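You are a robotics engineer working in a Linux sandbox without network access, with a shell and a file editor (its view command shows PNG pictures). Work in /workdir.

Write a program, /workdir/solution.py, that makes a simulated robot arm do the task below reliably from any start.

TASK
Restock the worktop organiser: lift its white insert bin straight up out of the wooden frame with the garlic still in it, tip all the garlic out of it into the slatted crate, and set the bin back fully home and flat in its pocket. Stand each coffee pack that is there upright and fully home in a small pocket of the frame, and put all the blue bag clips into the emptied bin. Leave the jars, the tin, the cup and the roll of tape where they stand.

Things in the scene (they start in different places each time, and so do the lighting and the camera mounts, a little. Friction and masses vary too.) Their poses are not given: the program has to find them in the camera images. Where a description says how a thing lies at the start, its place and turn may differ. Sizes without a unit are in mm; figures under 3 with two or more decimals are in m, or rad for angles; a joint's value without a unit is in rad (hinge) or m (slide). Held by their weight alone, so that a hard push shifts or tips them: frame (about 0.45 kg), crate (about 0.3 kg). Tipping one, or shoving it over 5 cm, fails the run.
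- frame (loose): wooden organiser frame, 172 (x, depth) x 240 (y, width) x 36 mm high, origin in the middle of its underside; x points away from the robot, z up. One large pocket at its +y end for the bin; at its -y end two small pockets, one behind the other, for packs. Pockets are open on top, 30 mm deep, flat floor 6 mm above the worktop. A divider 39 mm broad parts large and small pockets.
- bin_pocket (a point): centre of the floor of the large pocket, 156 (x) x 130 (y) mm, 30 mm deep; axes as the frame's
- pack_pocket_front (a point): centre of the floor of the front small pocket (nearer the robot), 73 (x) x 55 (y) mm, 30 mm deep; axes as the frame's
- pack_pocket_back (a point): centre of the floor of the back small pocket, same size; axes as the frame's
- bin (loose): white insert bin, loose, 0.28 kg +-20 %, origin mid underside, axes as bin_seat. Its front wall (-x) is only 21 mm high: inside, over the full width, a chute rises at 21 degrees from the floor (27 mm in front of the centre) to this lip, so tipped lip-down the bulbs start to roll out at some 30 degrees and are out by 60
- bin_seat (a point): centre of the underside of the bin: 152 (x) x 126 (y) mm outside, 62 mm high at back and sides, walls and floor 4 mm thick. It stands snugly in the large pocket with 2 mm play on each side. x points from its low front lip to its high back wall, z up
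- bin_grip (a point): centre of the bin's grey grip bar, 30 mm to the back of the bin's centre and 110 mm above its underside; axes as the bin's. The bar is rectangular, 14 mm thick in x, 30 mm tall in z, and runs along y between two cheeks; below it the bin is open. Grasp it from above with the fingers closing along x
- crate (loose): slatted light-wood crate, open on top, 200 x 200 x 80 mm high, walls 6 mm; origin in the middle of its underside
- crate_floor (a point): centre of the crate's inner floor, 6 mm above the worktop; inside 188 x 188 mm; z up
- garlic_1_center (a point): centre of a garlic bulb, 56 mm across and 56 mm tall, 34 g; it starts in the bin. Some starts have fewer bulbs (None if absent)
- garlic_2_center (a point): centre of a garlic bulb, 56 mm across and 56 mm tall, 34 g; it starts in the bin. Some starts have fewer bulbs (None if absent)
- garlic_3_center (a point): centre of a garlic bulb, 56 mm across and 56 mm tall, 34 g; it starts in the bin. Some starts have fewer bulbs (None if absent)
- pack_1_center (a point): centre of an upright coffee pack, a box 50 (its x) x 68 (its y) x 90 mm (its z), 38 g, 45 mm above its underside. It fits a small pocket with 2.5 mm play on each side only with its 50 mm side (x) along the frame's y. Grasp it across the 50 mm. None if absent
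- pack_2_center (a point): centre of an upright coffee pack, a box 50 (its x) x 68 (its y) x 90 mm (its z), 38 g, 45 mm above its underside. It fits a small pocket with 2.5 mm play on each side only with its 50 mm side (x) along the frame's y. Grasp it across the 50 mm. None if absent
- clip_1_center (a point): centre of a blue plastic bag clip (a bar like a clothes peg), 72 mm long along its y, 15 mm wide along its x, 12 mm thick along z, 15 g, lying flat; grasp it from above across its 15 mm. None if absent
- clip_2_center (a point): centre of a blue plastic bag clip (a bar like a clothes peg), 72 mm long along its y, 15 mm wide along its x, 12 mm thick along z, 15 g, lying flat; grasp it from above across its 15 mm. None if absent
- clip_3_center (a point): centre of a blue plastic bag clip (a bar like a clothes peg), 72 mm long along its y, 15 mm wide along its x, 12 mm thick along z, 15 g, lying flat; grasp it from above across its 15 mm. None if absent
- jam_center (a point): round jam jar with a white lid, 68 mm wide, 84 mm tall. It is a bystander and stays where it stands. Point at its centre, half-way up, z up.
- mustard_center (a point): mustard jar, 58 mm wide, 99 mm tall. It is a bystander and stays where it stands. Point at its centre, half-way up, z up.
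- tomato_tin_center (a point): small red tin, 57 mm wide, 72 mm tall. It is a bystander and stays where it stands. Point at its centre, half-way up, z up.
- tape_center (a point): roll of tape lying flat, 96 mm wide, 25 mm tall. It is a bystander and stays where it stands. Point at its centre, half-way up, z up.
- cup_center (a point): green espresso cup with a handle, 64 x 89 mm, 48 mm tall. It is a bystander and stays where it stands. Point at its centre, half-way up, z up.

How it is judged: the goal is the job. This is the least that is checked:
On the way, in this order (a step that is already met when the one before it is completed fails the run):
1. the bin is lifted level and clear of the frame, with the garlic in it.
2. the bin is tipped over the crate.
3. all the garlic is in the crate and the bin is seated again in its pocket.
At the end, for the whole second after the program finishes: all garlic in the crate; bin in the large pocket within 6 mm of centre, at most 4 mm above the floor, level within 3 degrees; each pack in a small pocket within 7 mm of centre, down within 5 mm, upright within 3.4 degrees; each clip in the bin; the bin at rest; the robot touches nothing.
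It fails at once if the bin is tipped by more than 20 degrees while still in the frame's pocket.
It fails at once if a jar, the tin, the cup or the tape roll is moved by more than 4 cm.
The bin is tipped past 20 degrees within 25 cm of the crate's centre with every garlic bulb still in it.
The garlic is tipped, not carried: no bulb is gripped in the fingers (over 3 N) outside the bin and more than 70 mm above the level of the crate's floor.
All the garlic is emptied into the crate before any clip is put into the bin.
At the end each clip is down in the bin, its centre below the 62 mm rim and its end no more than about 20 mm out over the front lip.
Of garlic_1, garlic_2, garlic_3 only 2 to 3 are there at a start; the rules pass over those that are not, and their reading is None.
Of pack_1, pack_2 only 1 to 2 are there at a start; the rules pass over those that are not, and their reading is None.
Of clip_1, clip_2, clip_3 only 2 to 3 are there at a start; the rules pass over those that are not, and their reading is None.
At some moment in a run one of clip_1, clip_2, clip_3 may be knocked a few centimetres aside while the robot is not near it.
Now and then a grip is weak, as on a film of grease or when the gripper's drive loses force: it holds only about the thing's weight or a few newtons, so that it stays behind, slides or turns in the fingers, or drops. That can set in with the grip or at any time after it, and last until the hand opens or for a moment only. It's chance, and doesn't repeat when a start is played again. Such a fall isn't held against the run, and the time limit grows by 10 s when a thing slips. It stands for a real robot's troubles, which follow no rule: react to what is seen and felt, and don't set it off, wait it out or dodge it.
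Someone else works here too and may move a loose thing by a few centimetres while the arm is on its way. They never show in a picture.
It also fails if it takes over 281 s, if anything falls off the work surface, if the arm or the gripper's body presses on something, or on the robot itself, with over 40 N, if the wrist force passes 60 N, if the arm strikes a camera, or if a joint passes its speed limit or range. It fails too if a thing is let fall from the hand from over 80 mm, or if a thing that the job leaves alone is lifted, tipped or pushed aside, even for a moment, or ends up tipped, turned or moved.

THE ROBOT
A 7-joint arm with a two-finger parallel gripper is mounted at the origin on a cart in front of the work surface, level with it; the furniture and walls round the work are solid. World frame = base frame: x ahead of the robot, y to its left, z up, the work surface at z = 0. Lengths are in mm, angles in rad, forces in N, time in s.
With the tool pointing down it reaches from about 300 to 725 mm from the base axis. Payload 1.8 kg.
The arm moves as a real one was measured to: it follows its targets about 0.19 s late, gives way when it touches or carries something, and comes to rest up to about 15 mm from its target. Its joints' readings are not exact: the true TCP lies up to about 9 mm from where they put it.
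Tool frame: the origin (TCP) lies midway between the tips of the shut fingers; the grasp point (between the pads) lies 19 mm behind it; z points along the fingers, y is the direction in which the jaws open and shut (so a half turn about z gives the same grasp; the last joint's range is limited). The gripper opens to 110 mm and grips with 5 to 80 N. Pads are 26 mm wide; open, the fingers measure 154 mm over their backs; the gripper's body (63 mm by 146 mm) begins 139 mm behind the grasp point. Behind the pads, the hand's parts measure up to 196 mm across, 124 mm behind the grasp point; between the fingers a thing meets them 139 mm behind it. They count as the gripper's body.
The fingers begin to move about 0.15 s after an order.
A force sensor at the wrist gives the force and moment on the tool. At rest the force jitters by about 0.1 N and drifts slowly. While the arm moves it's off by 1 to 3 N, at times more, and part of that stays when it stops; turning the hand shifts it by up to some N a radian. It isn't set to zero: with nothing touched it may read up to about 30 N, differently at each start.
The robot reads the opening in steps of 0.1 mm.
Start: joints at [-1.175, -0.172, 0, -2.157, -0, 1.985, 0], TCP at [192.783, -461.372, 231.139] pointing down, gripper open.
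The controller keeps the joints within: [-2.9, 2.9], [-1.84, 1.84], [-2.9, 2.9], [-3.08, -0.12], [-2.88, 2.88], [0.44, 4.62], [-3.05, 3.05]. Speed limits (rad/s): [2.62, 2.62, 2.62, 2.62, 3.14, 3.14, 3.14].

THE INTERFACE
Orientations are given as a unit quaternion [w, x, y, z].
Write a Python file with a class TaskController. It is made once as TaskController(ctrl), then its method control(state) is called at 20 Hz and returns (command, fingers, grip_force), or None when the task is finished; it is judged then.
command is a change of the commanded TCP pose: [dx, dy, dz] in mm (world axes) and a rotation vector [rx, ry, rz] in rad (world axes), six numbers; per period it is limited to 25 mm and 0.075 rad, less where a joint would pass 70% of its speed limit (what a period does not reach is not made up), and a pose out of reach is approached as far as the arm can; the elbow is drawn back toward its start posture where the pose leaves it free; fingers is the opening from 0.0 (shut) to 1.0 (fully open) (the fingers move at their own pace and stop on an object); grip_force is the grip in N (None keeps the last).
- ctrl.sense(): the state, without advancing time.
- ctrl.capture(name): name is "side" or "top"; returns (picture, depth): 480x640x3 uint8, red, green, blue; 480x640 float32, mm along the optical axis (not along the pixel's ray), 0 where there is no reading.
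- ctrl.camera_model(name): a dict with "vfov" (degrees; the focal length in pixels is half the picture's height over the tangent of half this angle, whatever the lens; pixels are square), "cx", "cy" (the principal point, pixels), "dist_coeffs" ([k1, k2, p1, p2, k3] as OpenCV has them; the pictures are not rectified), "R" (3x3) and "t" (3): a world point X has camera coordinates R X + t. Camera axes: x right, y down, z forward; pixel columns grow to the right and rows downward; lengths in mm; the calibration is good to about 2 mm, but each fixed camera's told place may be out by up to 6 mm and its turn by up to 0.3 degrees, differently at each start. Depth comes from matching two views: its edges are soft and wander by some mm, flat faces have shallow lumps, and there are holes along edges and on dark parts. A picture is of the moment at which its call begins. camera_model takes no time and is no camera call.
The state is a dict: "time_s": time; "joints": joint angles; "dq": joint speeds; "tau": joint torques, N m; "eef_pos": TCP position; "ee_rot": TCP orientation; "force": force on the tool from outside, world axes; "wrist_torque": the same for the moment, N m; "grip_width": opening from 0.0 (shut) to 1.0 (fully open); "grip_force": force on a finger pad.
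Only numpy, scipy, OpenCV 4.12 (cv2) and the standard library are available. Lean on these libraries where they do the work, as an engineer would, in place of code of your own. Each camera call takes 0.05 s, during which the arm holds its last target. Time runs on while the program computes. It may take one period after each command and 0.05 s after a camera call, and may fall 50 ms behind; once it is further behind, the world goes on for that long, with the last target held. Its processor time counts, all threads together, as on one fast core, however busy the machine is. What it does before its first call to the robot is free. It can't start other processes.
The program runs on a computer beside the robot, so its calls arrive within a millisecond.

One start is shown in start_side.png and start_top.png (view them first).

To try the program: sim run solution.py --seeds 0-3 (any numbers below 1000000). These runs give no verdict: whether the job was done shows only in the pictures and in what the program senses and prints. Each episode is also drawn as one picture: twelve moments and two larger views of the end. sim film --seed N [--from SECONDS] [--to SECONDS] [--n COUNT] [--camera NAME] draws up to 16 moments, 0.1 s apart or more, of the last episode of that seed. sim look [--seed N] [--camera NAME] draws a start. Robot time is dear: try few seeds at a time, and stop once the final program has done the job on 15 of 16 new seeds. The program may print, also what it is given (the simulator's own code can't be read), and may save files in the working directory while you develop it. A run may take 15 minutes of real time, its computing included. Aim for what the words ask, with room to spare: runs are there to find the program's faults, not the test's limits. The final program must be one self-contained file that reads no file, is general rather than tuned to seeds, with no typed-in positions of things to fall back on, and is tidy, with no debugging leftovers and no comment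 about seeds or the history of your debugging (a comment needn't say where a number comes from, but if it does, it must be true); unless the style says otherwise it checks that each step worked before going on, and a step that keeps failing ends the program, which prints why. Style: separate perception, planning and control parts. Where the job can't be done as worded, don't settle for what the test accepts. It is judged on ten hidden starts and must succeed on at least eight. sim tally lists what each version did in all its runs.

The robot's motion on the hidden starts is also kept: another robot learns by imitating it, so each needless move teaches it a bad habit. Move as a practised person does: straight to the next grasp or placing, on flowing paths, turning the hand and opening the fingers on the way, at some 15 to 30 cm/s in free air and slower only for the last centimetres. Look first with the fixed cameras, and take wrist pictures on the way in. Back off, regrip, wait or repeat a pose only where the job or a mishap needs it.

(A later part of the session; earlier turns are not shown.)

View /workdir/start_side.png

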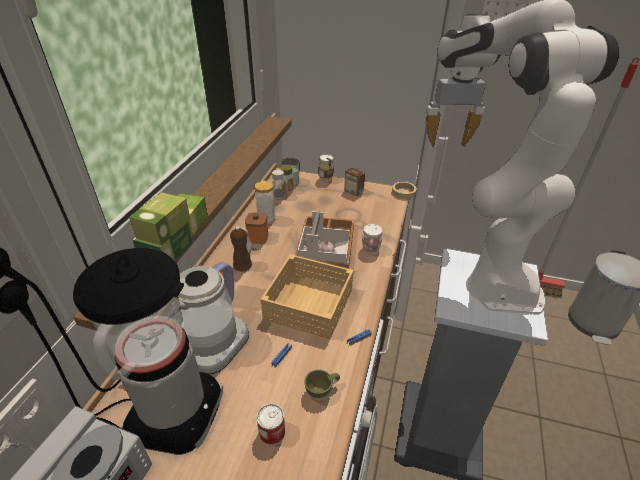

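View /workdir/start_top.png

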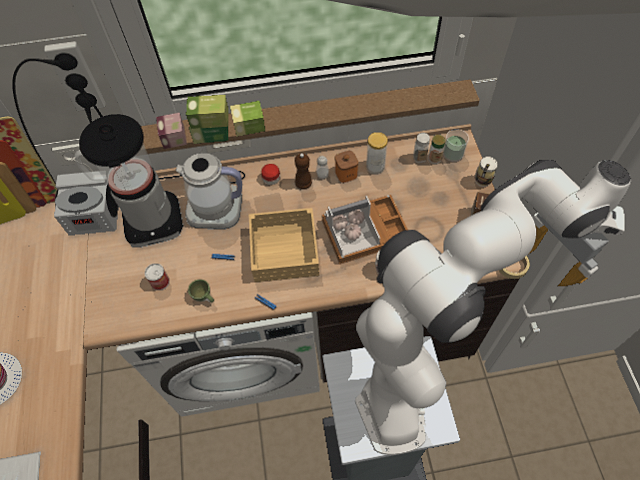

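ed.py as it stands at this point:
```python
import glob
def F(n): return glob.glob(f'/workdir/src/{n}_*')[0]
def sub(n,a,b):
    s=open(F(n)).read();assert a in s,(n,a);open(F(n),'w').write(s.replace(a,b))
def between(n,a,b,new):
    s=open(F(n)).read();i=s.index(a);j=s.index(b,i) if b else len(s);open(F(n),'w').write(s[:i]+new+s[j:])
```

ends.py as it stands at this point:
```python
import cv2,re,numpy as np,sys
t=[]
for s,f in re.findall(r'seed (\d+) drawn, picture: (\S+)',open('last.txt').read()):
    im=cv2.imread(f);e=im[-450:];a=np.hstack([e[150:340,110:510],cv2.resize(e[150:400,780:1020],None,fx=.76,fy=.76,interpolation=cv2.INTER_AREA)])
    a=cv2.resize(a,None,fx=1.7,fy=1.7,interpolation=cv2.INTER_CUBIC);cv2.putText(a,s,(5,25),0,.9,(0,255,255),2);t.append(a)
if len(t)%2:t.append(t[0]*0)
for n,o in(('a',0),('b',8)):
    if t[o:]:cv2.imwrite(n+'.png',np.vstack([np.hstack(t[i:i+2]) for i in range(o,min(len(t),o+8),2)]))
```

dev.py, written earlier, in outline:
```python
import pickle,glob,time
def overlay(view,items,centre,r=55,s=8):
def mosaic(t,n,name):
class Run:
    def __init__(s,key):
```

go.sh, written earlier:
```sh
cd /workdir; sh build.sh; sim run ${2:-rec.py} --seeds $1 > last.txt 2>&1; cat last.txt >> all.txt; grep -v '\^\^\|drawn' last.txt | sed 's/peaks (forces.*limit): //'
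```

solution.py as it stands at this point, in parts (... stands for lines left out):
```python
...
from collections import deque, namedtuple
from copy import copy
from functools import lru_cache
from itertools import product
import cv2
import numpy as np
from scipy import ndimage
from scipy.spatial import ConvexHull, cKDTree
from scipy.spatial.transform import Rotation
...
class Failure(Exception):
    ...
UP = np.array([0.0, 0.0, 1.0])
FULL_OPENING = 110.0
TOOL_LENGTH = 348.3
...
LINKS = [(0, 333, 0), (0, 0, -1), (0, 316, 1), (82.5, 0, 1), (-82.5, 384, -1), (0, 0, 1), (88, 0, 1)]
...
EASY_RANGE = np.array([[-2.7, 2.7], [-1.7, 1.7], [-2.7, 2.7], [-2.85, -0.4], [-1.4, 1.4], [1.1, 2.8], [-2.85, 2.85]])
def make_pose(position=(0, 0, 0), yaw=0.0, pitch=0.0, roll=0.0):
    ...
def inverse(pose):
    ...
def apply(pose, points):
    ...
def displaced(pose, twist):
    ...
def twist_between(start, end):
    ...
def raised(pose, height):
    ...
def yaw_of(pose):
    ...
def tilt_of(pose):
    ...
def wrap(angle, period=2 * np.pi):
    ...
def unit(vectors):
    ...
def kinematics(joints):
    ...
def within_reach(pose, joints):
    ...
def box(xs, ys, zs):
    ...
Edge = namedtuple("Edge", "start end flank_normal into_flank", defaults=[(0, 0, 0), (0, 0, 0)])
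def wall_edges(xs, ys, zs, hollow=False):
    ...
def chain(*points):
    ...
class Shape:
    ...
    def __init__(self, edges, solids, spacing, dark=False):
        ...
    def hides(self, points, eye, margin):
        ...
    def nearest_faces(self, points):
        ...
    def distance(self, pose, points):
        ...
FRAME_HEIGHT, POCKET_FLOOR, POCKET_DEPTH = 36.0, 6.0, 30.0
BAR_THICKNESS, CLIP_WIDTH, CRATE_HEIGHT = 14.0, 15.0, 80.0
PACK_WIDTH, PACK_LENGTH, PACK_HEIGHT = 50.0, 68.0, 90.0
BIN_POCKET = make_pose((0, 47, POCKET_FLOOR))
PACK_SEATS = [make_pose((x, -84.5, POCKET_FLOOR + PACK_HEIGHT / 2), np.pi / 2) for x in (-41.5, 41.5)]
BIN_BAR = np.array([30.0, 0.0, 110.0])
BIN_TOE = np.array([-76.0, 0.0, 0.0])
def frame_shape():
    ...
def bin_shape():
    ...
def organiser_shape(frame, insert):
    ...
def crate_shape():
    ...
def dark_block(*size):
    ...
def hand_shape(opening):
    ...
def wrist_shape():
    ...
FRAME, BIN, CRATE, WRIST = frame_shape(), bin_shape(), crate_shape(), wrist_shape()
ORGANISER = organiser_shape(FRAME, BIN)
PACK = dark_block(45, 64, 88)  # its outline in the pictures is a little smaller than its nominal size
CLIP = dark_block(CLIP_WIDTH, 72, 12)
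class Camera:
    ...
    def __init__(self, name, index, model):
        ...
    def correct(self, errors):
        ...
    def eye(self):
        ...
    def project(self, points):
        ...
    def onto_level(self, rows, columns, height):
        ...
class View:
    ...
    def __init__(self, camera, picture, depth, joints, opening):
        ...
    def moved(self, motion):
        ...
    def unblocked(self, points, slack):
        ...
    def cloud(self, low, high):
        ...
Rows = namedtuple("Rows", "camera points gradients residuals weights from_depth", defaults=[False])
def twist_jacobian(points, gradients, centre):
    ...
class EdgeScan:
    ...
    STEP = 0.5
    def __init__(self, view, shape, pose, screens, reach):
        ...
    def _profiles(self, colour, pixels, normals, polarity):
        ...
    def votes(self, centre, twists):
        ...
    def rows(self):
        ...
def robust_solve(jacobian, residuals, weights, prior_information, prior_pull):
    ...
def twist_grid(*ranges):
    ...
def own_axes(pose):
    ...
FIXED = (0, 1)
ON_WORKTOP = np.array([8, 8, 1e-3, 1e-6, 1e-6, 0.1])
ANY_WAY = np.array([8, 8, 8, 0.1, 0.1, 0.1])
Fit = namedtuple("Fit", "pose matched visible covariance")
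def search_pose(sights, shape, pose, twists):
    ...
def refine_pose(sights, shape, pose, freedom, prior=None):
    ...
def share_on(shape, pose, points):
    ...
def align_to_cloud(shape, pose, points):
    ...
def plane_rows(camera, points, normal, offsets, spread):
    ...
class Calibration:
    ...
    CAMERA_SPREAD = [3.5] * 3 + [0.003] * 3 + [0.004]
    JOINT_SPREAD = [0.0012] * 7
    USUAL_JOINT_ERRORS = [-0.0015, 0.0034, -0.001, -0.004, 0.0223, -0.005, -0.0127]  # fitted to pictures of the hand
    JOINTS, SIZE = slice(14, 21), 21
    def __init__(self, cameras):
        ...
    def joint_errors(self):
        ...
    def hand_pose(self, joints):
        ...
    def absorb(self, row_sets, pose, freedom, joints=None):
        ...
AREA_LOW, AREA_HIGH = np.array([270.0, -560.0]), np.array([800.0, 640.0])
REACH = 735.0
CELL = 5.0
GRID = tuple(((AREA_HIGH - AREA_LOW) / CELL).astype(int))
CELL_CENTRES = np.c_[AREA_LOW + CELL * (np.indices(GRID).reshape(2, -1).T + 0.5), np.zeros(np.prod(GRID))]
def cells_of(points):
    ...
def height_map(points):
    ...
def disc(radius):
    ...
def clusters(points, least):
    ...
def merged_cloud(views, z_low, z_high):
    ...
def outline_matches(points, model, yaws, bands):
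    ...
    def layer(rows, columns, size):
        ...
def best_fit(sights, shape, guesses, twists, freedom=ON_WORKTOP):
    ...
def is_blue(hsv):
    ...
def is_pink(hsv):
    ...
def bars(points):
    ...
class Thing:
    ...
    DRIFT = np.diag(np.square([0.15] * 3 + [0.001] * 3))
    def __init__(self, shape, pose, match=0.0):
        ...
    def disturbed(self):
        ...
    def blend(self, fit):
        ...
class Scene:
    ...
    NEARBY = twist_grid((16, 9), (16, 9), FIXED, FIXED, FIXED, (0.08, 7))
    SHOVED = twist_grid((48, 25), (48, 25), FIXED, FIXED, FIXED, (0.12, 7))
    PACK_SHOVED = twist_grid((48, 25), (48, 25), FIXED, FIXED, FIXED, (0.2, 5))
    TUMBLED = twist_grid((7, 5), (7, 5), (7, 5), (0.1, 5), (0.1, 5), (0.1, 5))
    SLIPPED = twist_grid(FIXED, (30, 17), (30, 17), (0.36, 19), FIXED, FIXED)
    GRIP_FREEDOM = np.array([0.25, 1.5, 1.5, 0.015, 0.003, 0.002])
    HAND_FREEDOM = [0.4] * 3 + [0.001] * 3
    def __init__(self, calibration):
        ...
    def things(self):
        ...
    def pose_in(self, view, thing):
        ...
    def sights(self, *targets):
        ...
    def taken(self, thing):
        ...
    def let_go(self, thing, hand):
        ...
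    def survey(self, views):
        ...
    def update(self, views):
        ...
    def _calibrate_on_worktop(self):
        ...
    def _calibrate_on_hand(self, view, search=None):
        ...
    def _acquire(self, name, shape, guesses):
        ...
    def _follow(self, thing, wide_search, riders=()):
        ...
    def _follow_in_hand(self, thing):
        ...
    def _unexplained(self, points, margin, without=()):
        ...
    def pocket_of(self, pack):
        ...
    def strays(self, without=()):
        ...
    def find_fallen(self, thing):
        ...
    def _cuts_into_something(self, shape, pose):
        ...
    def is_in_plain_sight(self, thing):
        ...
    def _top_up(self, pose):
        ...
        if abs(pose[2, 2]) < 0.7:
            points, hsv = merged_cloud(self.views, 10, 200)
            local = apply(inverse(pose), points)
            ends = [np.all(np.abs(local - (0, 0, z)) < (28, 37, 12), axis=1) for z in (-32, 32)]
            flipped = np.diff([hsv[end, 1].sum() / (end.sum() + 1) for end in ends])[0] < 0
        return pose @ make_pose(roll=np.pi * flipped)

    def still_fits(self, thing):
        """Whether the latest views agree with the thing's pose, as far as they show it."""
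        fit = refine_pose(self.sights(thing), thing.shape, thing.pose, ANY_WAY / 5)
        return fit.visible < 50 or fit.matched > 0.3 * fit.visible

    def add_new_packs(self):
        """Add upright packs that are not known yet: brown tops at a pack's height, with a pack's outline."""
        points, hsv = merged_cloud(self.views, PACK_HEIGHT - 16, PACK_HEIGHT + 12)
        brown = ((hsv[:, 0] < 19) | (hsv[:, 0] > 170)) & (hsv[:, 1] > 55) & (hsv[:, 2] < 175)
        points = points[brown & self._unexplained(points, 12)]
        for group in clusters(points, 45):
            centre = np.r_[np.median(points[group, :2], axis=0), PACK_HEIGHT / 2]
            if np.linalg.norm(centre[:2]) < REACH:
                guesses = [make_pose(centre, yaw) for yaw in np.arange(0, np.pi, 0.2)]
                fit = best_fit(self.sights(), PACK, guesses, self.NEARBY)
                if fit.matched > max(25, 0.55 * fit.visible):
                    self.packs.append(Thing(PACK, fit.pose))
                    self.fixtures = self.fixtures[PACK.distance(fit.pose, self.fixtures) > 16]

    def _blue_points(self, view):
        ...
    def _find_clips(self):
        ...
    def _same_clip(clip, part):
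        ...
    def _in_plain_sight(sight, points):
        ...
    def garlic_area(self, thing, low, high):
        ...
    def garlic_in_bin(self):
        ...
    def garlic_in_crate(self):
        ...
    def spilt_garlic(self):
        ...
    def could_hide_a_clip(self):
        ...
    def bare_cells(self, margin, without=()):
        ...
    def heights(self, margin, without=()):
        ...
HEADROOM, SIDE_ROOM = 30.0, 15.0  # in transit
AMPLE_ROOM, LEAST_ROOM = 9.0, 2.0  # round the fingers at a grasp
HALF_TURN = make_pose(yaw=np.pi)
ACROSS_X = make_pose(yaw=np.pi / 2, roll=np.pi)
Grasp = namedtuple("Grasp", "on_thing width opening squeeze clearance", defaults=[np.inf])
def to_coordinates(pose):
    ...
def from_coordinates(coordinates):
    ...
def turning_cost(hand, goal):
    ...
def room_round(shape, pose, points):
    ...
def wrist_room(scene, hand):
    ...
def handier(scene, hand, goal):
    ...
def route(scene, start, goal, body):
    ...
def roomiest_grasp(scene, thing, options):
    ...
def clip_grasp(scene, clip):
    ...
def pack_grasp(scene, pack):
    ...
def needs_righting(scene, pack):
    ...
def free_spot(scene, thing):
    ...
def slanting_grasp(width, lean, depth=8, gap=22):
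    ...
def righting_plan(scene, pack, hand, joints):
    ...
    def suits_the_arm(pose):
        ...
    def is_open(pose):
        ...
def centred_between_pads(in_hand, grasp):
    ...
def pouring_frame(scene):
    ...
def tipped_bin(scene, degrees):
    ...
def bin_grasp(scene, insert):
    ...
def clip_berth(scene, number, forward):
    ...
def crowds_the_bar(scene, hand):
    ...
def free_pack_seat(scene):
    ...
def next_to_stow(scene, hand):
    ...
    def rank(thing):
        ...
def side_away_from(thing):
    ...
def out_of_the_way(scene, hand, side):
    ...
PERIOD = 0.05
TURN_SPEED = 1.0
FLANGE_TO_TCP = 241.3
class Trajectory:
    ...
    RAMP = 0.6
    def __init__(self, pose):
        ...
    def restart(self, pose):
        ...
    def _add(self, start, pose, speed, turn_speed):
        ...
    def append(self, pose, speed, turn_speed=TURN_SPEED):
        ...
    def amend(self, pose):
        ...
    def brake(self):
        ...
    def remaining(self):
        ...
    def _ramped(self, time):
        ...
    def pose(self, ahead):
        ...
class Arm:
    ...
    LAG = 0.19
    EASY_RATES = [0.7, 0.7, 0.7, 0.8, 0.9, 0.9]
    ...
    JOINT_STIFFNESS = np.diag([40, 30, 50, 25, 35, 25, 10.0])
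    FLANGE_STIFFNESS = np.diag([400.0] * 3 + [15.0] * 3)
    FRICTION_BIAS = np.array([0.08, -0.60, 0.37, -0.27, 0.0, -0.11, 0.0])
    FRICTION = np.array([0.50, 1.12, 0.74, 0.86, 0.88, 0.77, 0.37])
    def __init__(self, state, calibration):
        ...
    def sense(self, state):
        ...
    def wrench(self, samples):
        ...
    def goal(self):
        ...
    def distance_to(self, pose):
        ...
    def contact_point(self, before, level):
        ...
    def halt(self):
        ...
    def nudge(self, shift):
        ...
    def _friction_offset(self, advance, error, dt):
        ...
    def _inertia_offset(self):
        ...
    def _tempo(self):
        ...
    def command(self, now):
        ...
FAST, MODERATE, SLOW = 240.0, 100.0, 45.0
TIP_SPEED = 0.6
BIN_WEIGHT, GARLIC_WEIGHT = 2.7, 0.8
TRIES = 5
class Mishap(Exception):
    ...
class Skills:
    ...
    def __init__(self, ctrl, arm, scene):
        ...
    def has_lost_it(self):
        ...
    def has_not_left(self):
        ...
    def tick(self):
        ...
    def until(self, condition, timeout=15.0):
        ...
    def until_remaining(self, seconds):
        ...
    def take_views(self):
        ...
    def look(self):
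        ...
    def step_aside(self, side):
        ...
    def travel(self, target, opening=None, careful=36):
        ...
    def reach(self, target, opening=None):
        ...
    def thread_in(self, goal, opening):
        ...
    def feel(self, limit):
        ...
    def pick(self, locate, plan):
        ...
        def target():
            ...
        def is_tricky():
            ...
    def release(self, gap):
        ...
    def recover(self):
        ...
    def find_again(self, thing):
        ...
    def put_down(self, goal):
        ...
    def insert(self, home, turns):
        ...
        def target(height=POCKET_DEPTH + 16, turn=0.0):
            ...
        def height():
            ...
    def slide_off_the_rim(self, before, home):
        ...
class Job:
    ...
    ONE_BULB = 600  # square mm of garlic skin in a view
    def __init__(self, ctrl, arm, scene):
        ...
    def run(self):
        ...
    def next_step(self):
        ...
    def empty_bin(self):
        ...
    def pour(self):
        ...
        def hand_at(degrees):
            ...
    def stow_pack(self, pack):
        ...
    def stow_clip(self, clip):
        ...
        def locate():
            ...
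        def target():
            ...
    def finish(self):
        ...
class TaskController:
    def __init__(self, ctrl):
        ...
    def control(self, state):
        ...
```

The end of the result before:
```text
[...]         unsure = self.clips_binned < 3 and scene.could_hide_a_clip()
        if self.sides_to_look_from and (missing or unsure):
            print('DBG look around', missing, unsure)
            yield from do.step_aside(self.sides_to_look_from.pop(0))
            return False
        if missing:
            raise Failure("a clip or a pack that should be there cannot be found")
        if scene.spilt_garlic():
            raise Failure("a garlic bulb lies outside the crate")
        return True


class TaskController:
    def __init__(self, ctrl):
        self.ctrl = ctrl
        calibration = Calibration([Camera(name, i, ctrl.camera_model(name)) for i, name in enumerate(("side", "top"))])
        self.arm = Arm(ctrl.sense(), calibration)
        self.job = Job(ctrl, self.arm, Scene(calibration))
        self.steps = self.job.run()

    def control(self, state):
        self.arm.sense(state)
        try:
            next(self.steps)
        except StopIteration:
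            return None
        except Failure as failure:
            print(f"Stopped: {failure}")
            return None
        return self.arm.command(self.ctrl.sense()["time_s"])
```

```bash
cd /workdir && python - <<'E'
from ed import *
between(3,"    def still_fits","    def add_new_packs",'''    def still_fits(self, thing):
        """Whether the latest views agree with the thing's pose, as far as they show it."""
        fit = refine_pose(self.sights(thing), thing.shape, thing.pose, ANY_WAY / 5)
        return (fit.visible < 50 or fit.matched > 0.3 * fit.visible) and self._points_above(thing) < 40

    def _points_above(self, thing):
        """How many points just above the thing belong to nothing known, as when it stands on its pocket's rim."""
        corners, count = apply(thing.pose, thing.shape.corners), 0
        low, high = corners.min(0), corners.max(0)
        for view, screens in self.sights():
            points, _ = view.cloud(np.r_[low[:2], high[2] + 12], high + 45 * UP)
            count += np.all([shape.distance(pose, points) > 12 for shape, pose in screens], axis=0).sum()
        return count

''')
E
rm data/r*; sh go.sh 75-86 | grep -v ' w[0-9]'; python ends.py
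cat > t8.py <<'E'
from dev import *
import re
rng=np.random.default_rng(0);E={'f':[],'p':[]}
for key in re.findall(r'key (\d+)',open('last.txt').read()):
    r=Run(key);o=[];lo=[];ft=[]
    for k in range(len(r.times)):
        sc=r.scene(k);sc.bin_is_home=sc.bin.in_hand is None
        for t in [p for p in sc.packs if sc.pocket_of(p) is not None]+[sc.bin]*sc.bin_is_home:
            o.append(sc._points_above(t));ft.append(sc.still_fits(t));P=t.pose;t.pose=raised(P,-30);lo.append(sc._points_above(t));t.pose=P
        if k%3==0:
          for n,t in [('f',sc.frame)]+[('p',p) for p in sc.packs if sc.pocket_of(p) is None and p.in_hand is None][:1]:
            P=t.pose;a=rng.uniform(0,6.3);D=P@make_pose(rng.uniform(15,38)*np.array([np.cos(a),np.sin(a),0]),rng.uniform(-.08,.08))@inverse(P)
            rid=[p for p in sc.packs if sc.pocket_of(p) is not None]+[sc.bin]*sc.bin_is_home if n=='f' else []
            for x in [t]+rid:x.pose=D@x.pose
            t0=time.time();sc._follow(t,sc.SHOVED if n=='f' else sc.PACK_SHOVED,rid);E[n].append((np.linalg.norm((t.pose-P)[:3,3]),time.time()-t0));t.pose=P
            for x in rid:x.pose=inverse(D)@x.pose
    print(key,max(o),sum(ft),len(ft),np.percentile(lo,[10,50]),lo[-3:])
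for n in E: e=np.array(E[n]);print(n,len(e),(e[:,0]<2.5).mean(),np.sort(e[:,0])[-25:].round(),e[:,1].mean())
E
python t8.py
```

View /workdir/a.png

```text
seed 75: ran (78.18 s, 0.82 s of it while the program computed)
  {'wrist_N': 8.16, 'joint_speed': 0.51}; upsets: ['crate was moved 33 mm at 2.3 s', 'clip_1 knocked at 53.9 s']
  printed:
    Mishap at 57.0 s: the clip is no longer there
    DBG look around True False
    Done: 2 pack(s) and 3 clips put away
    key 16428
seed 76: ran (56.41 s, 0.71 s of it while the program computed)
  {'wrist_N': 7.62, 'joint_speed': 0.5}; upsets: ['crate was moved 20 mm at 10.3 s']
  printed:
    Done: 2 pack(s) and 2 clips put away
    key 18074
seed 77: ran (56.13 s, 0.68 s of it while the program computed)
  {'wrist_N': 6.77, 'joint_speed': 0.55}; upsets: ['clip_1 knocked at 16.5 s']
  printed:
    Mishap at 5.2 s: the grip gave way
    Mishap at 37.5 s: the grip gave way
    Done: 1 pack(s) and 3 clips put away
    key 16412
seed 78: ran (43.2 s, 0.65 s of it while the program computed)
  {'wrist_N': 10.01, 'joint_speed': 0.5}; upsets: ['crate was moved 18 mm at 3.4 s']
  printed:
    Done: 1 pack(s) and 2 clips put away
    key 15898
seed 79: ran (68.18 s, 0.83 s of it while the program computed)
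  {'wrist_N': 7.75, 'joint_speed': 0.53}; upsets: ['crate was moved 28 mm at 6.6 s', 'clip_2 knocked at 33.1 s']
  printed:
    Done: 2 pack(s) and 3 clips put away
    key 14034
seed 80: ran (57.39 s, 0.74 s of it while the program computed)
  {'wrist_N': 6.97, 'joint_speed': 0.53}; upsets: ['crate was moved 27 mm at 6.5 s']
  printed:
    Done: 2 pack(s) and 2 clips put away
    key 16042
seed 81: ran (44.63 s, 0.63 s of it while the program computed)
  {'wrist_N': 8.73, 'joint_speed': 0.53}
  printed:
    Done: 1 pack(s) and 2 clips put away
    key 15700
seed 82: ran (45.68 s, 0.57 s of it while the program computed)
  {'wrist_N': 6.34, 'joint_speed': 0.55}; upsets: ['crate was moved 34 mm at 7.9 s', 'clip_2 knocked at 36.3 s']
  printed:
    Mishap at 5.2 s: the grip gave way
    Done: 1 pack(s) and 2 clips put away
    key 16217
seed 83: ran (67.15 s, 0.85 s of it while the program computed)
  {'wrist_N': 7.67, 'joint_speed': 0.5}; upsets: ['crate was moved 24 mm at 8.7 s', 'clip_1 knocked at 24.5 s']
  printed:
    Mishap at 32.3 s: the grip gave way
    Done: 2 pack(s) and 3 clips put away
    key 18065
seed 84: ran (64.18 s, 0.78 s of it while the program computed)
  {'wrist_N': 7.44, 'joint_speed': 0.51}; upsets: ['clip_3 knocked at 30.0 s']
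  printed:
    Mishap at 5.9 s: the grip gave way
    Mishap at 20.9 s: the grip gave way
    Done: 2 pack(s) and 3 clips put away
    key 15343
seed 85: ran (52.49 s, 0.59 s of it while the program computed)
  {'wrist_N': 9.01, 'joint_speed': 0.55}
  printed:
    Done: 1 pack(s) and 3 clips put away
    key 16269
seed 86: ran (48.19 s, 0.64 s of it while the program computed)
  {'wrist_N': 9.51, 'joint_speed': 0.48}; upsets: ['clip_3 knocked at 13.1 s']
  printed:
    Done: 1 pack(s) and 2 clips put away
    key 14953
12 run
16428 43 86 87 [ 13. 240.] [np.int64(39), np.int64(206), np.int64(260)]
18074 33 54 54 [ 31.8 206.5] [np.int64(207), np.int64(41), np.int64(205)]
16412 24 45 45 [ 91.6 180. ] [np.int64(100), np.int64(158), np.int64(185)]
15898 11 32 32 [ 40.2 164.5] [np.int64(137), np.int64(79), np.int64(161)]
14034 20 69 69 [ 49.6 165. ] [np.int64(21), np.int64(151), np.int64(167)]
16042 22 54 54 [ 42.3 152. ] [np.int64(17), np.int64(177), np.int64(142)]
15700 24 32 32 [ 74.8 164.5] [np.int64(100), np.int64(158), np.int64(165)]
16217 12 33 33 [ 63. 181.] [np.int64(125), np.int64(109), np.int64(186)]
18065 22 73 73 [  0. 264.] [np.int64(459), np.int64(0), np.int64(239)]
15343 25 70 70 [ 29.8 228.5] [np.int64(280), np.int64(122), np.int64(286)]
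16269 17 42 42 [ 33.2 157. ] [np.int64(110), np.int64(162), np.int64(207)]
14953 43 31 32 [ 98.9 301.5] [np.int64(163), np.int64(524), np.int64(258)]
f 128 0.9921875 [ 0.  0.  0.  0.  0.  0.  0.  0.  0.  0.  0.  0.  0.  1.  1.  1.  1.  1.  1.  1.  1.  1.  1.  1. 14.] 0.04182928241789341
p 60 1.0 [0. 0. 0. 0. 0. 0. 0. 0. 0. 0. 0. 0. 0. 0. 0. 0. 0. 0. 0. 1. 1. 1. 1. 1. 1.] 0.023978817462921142
```

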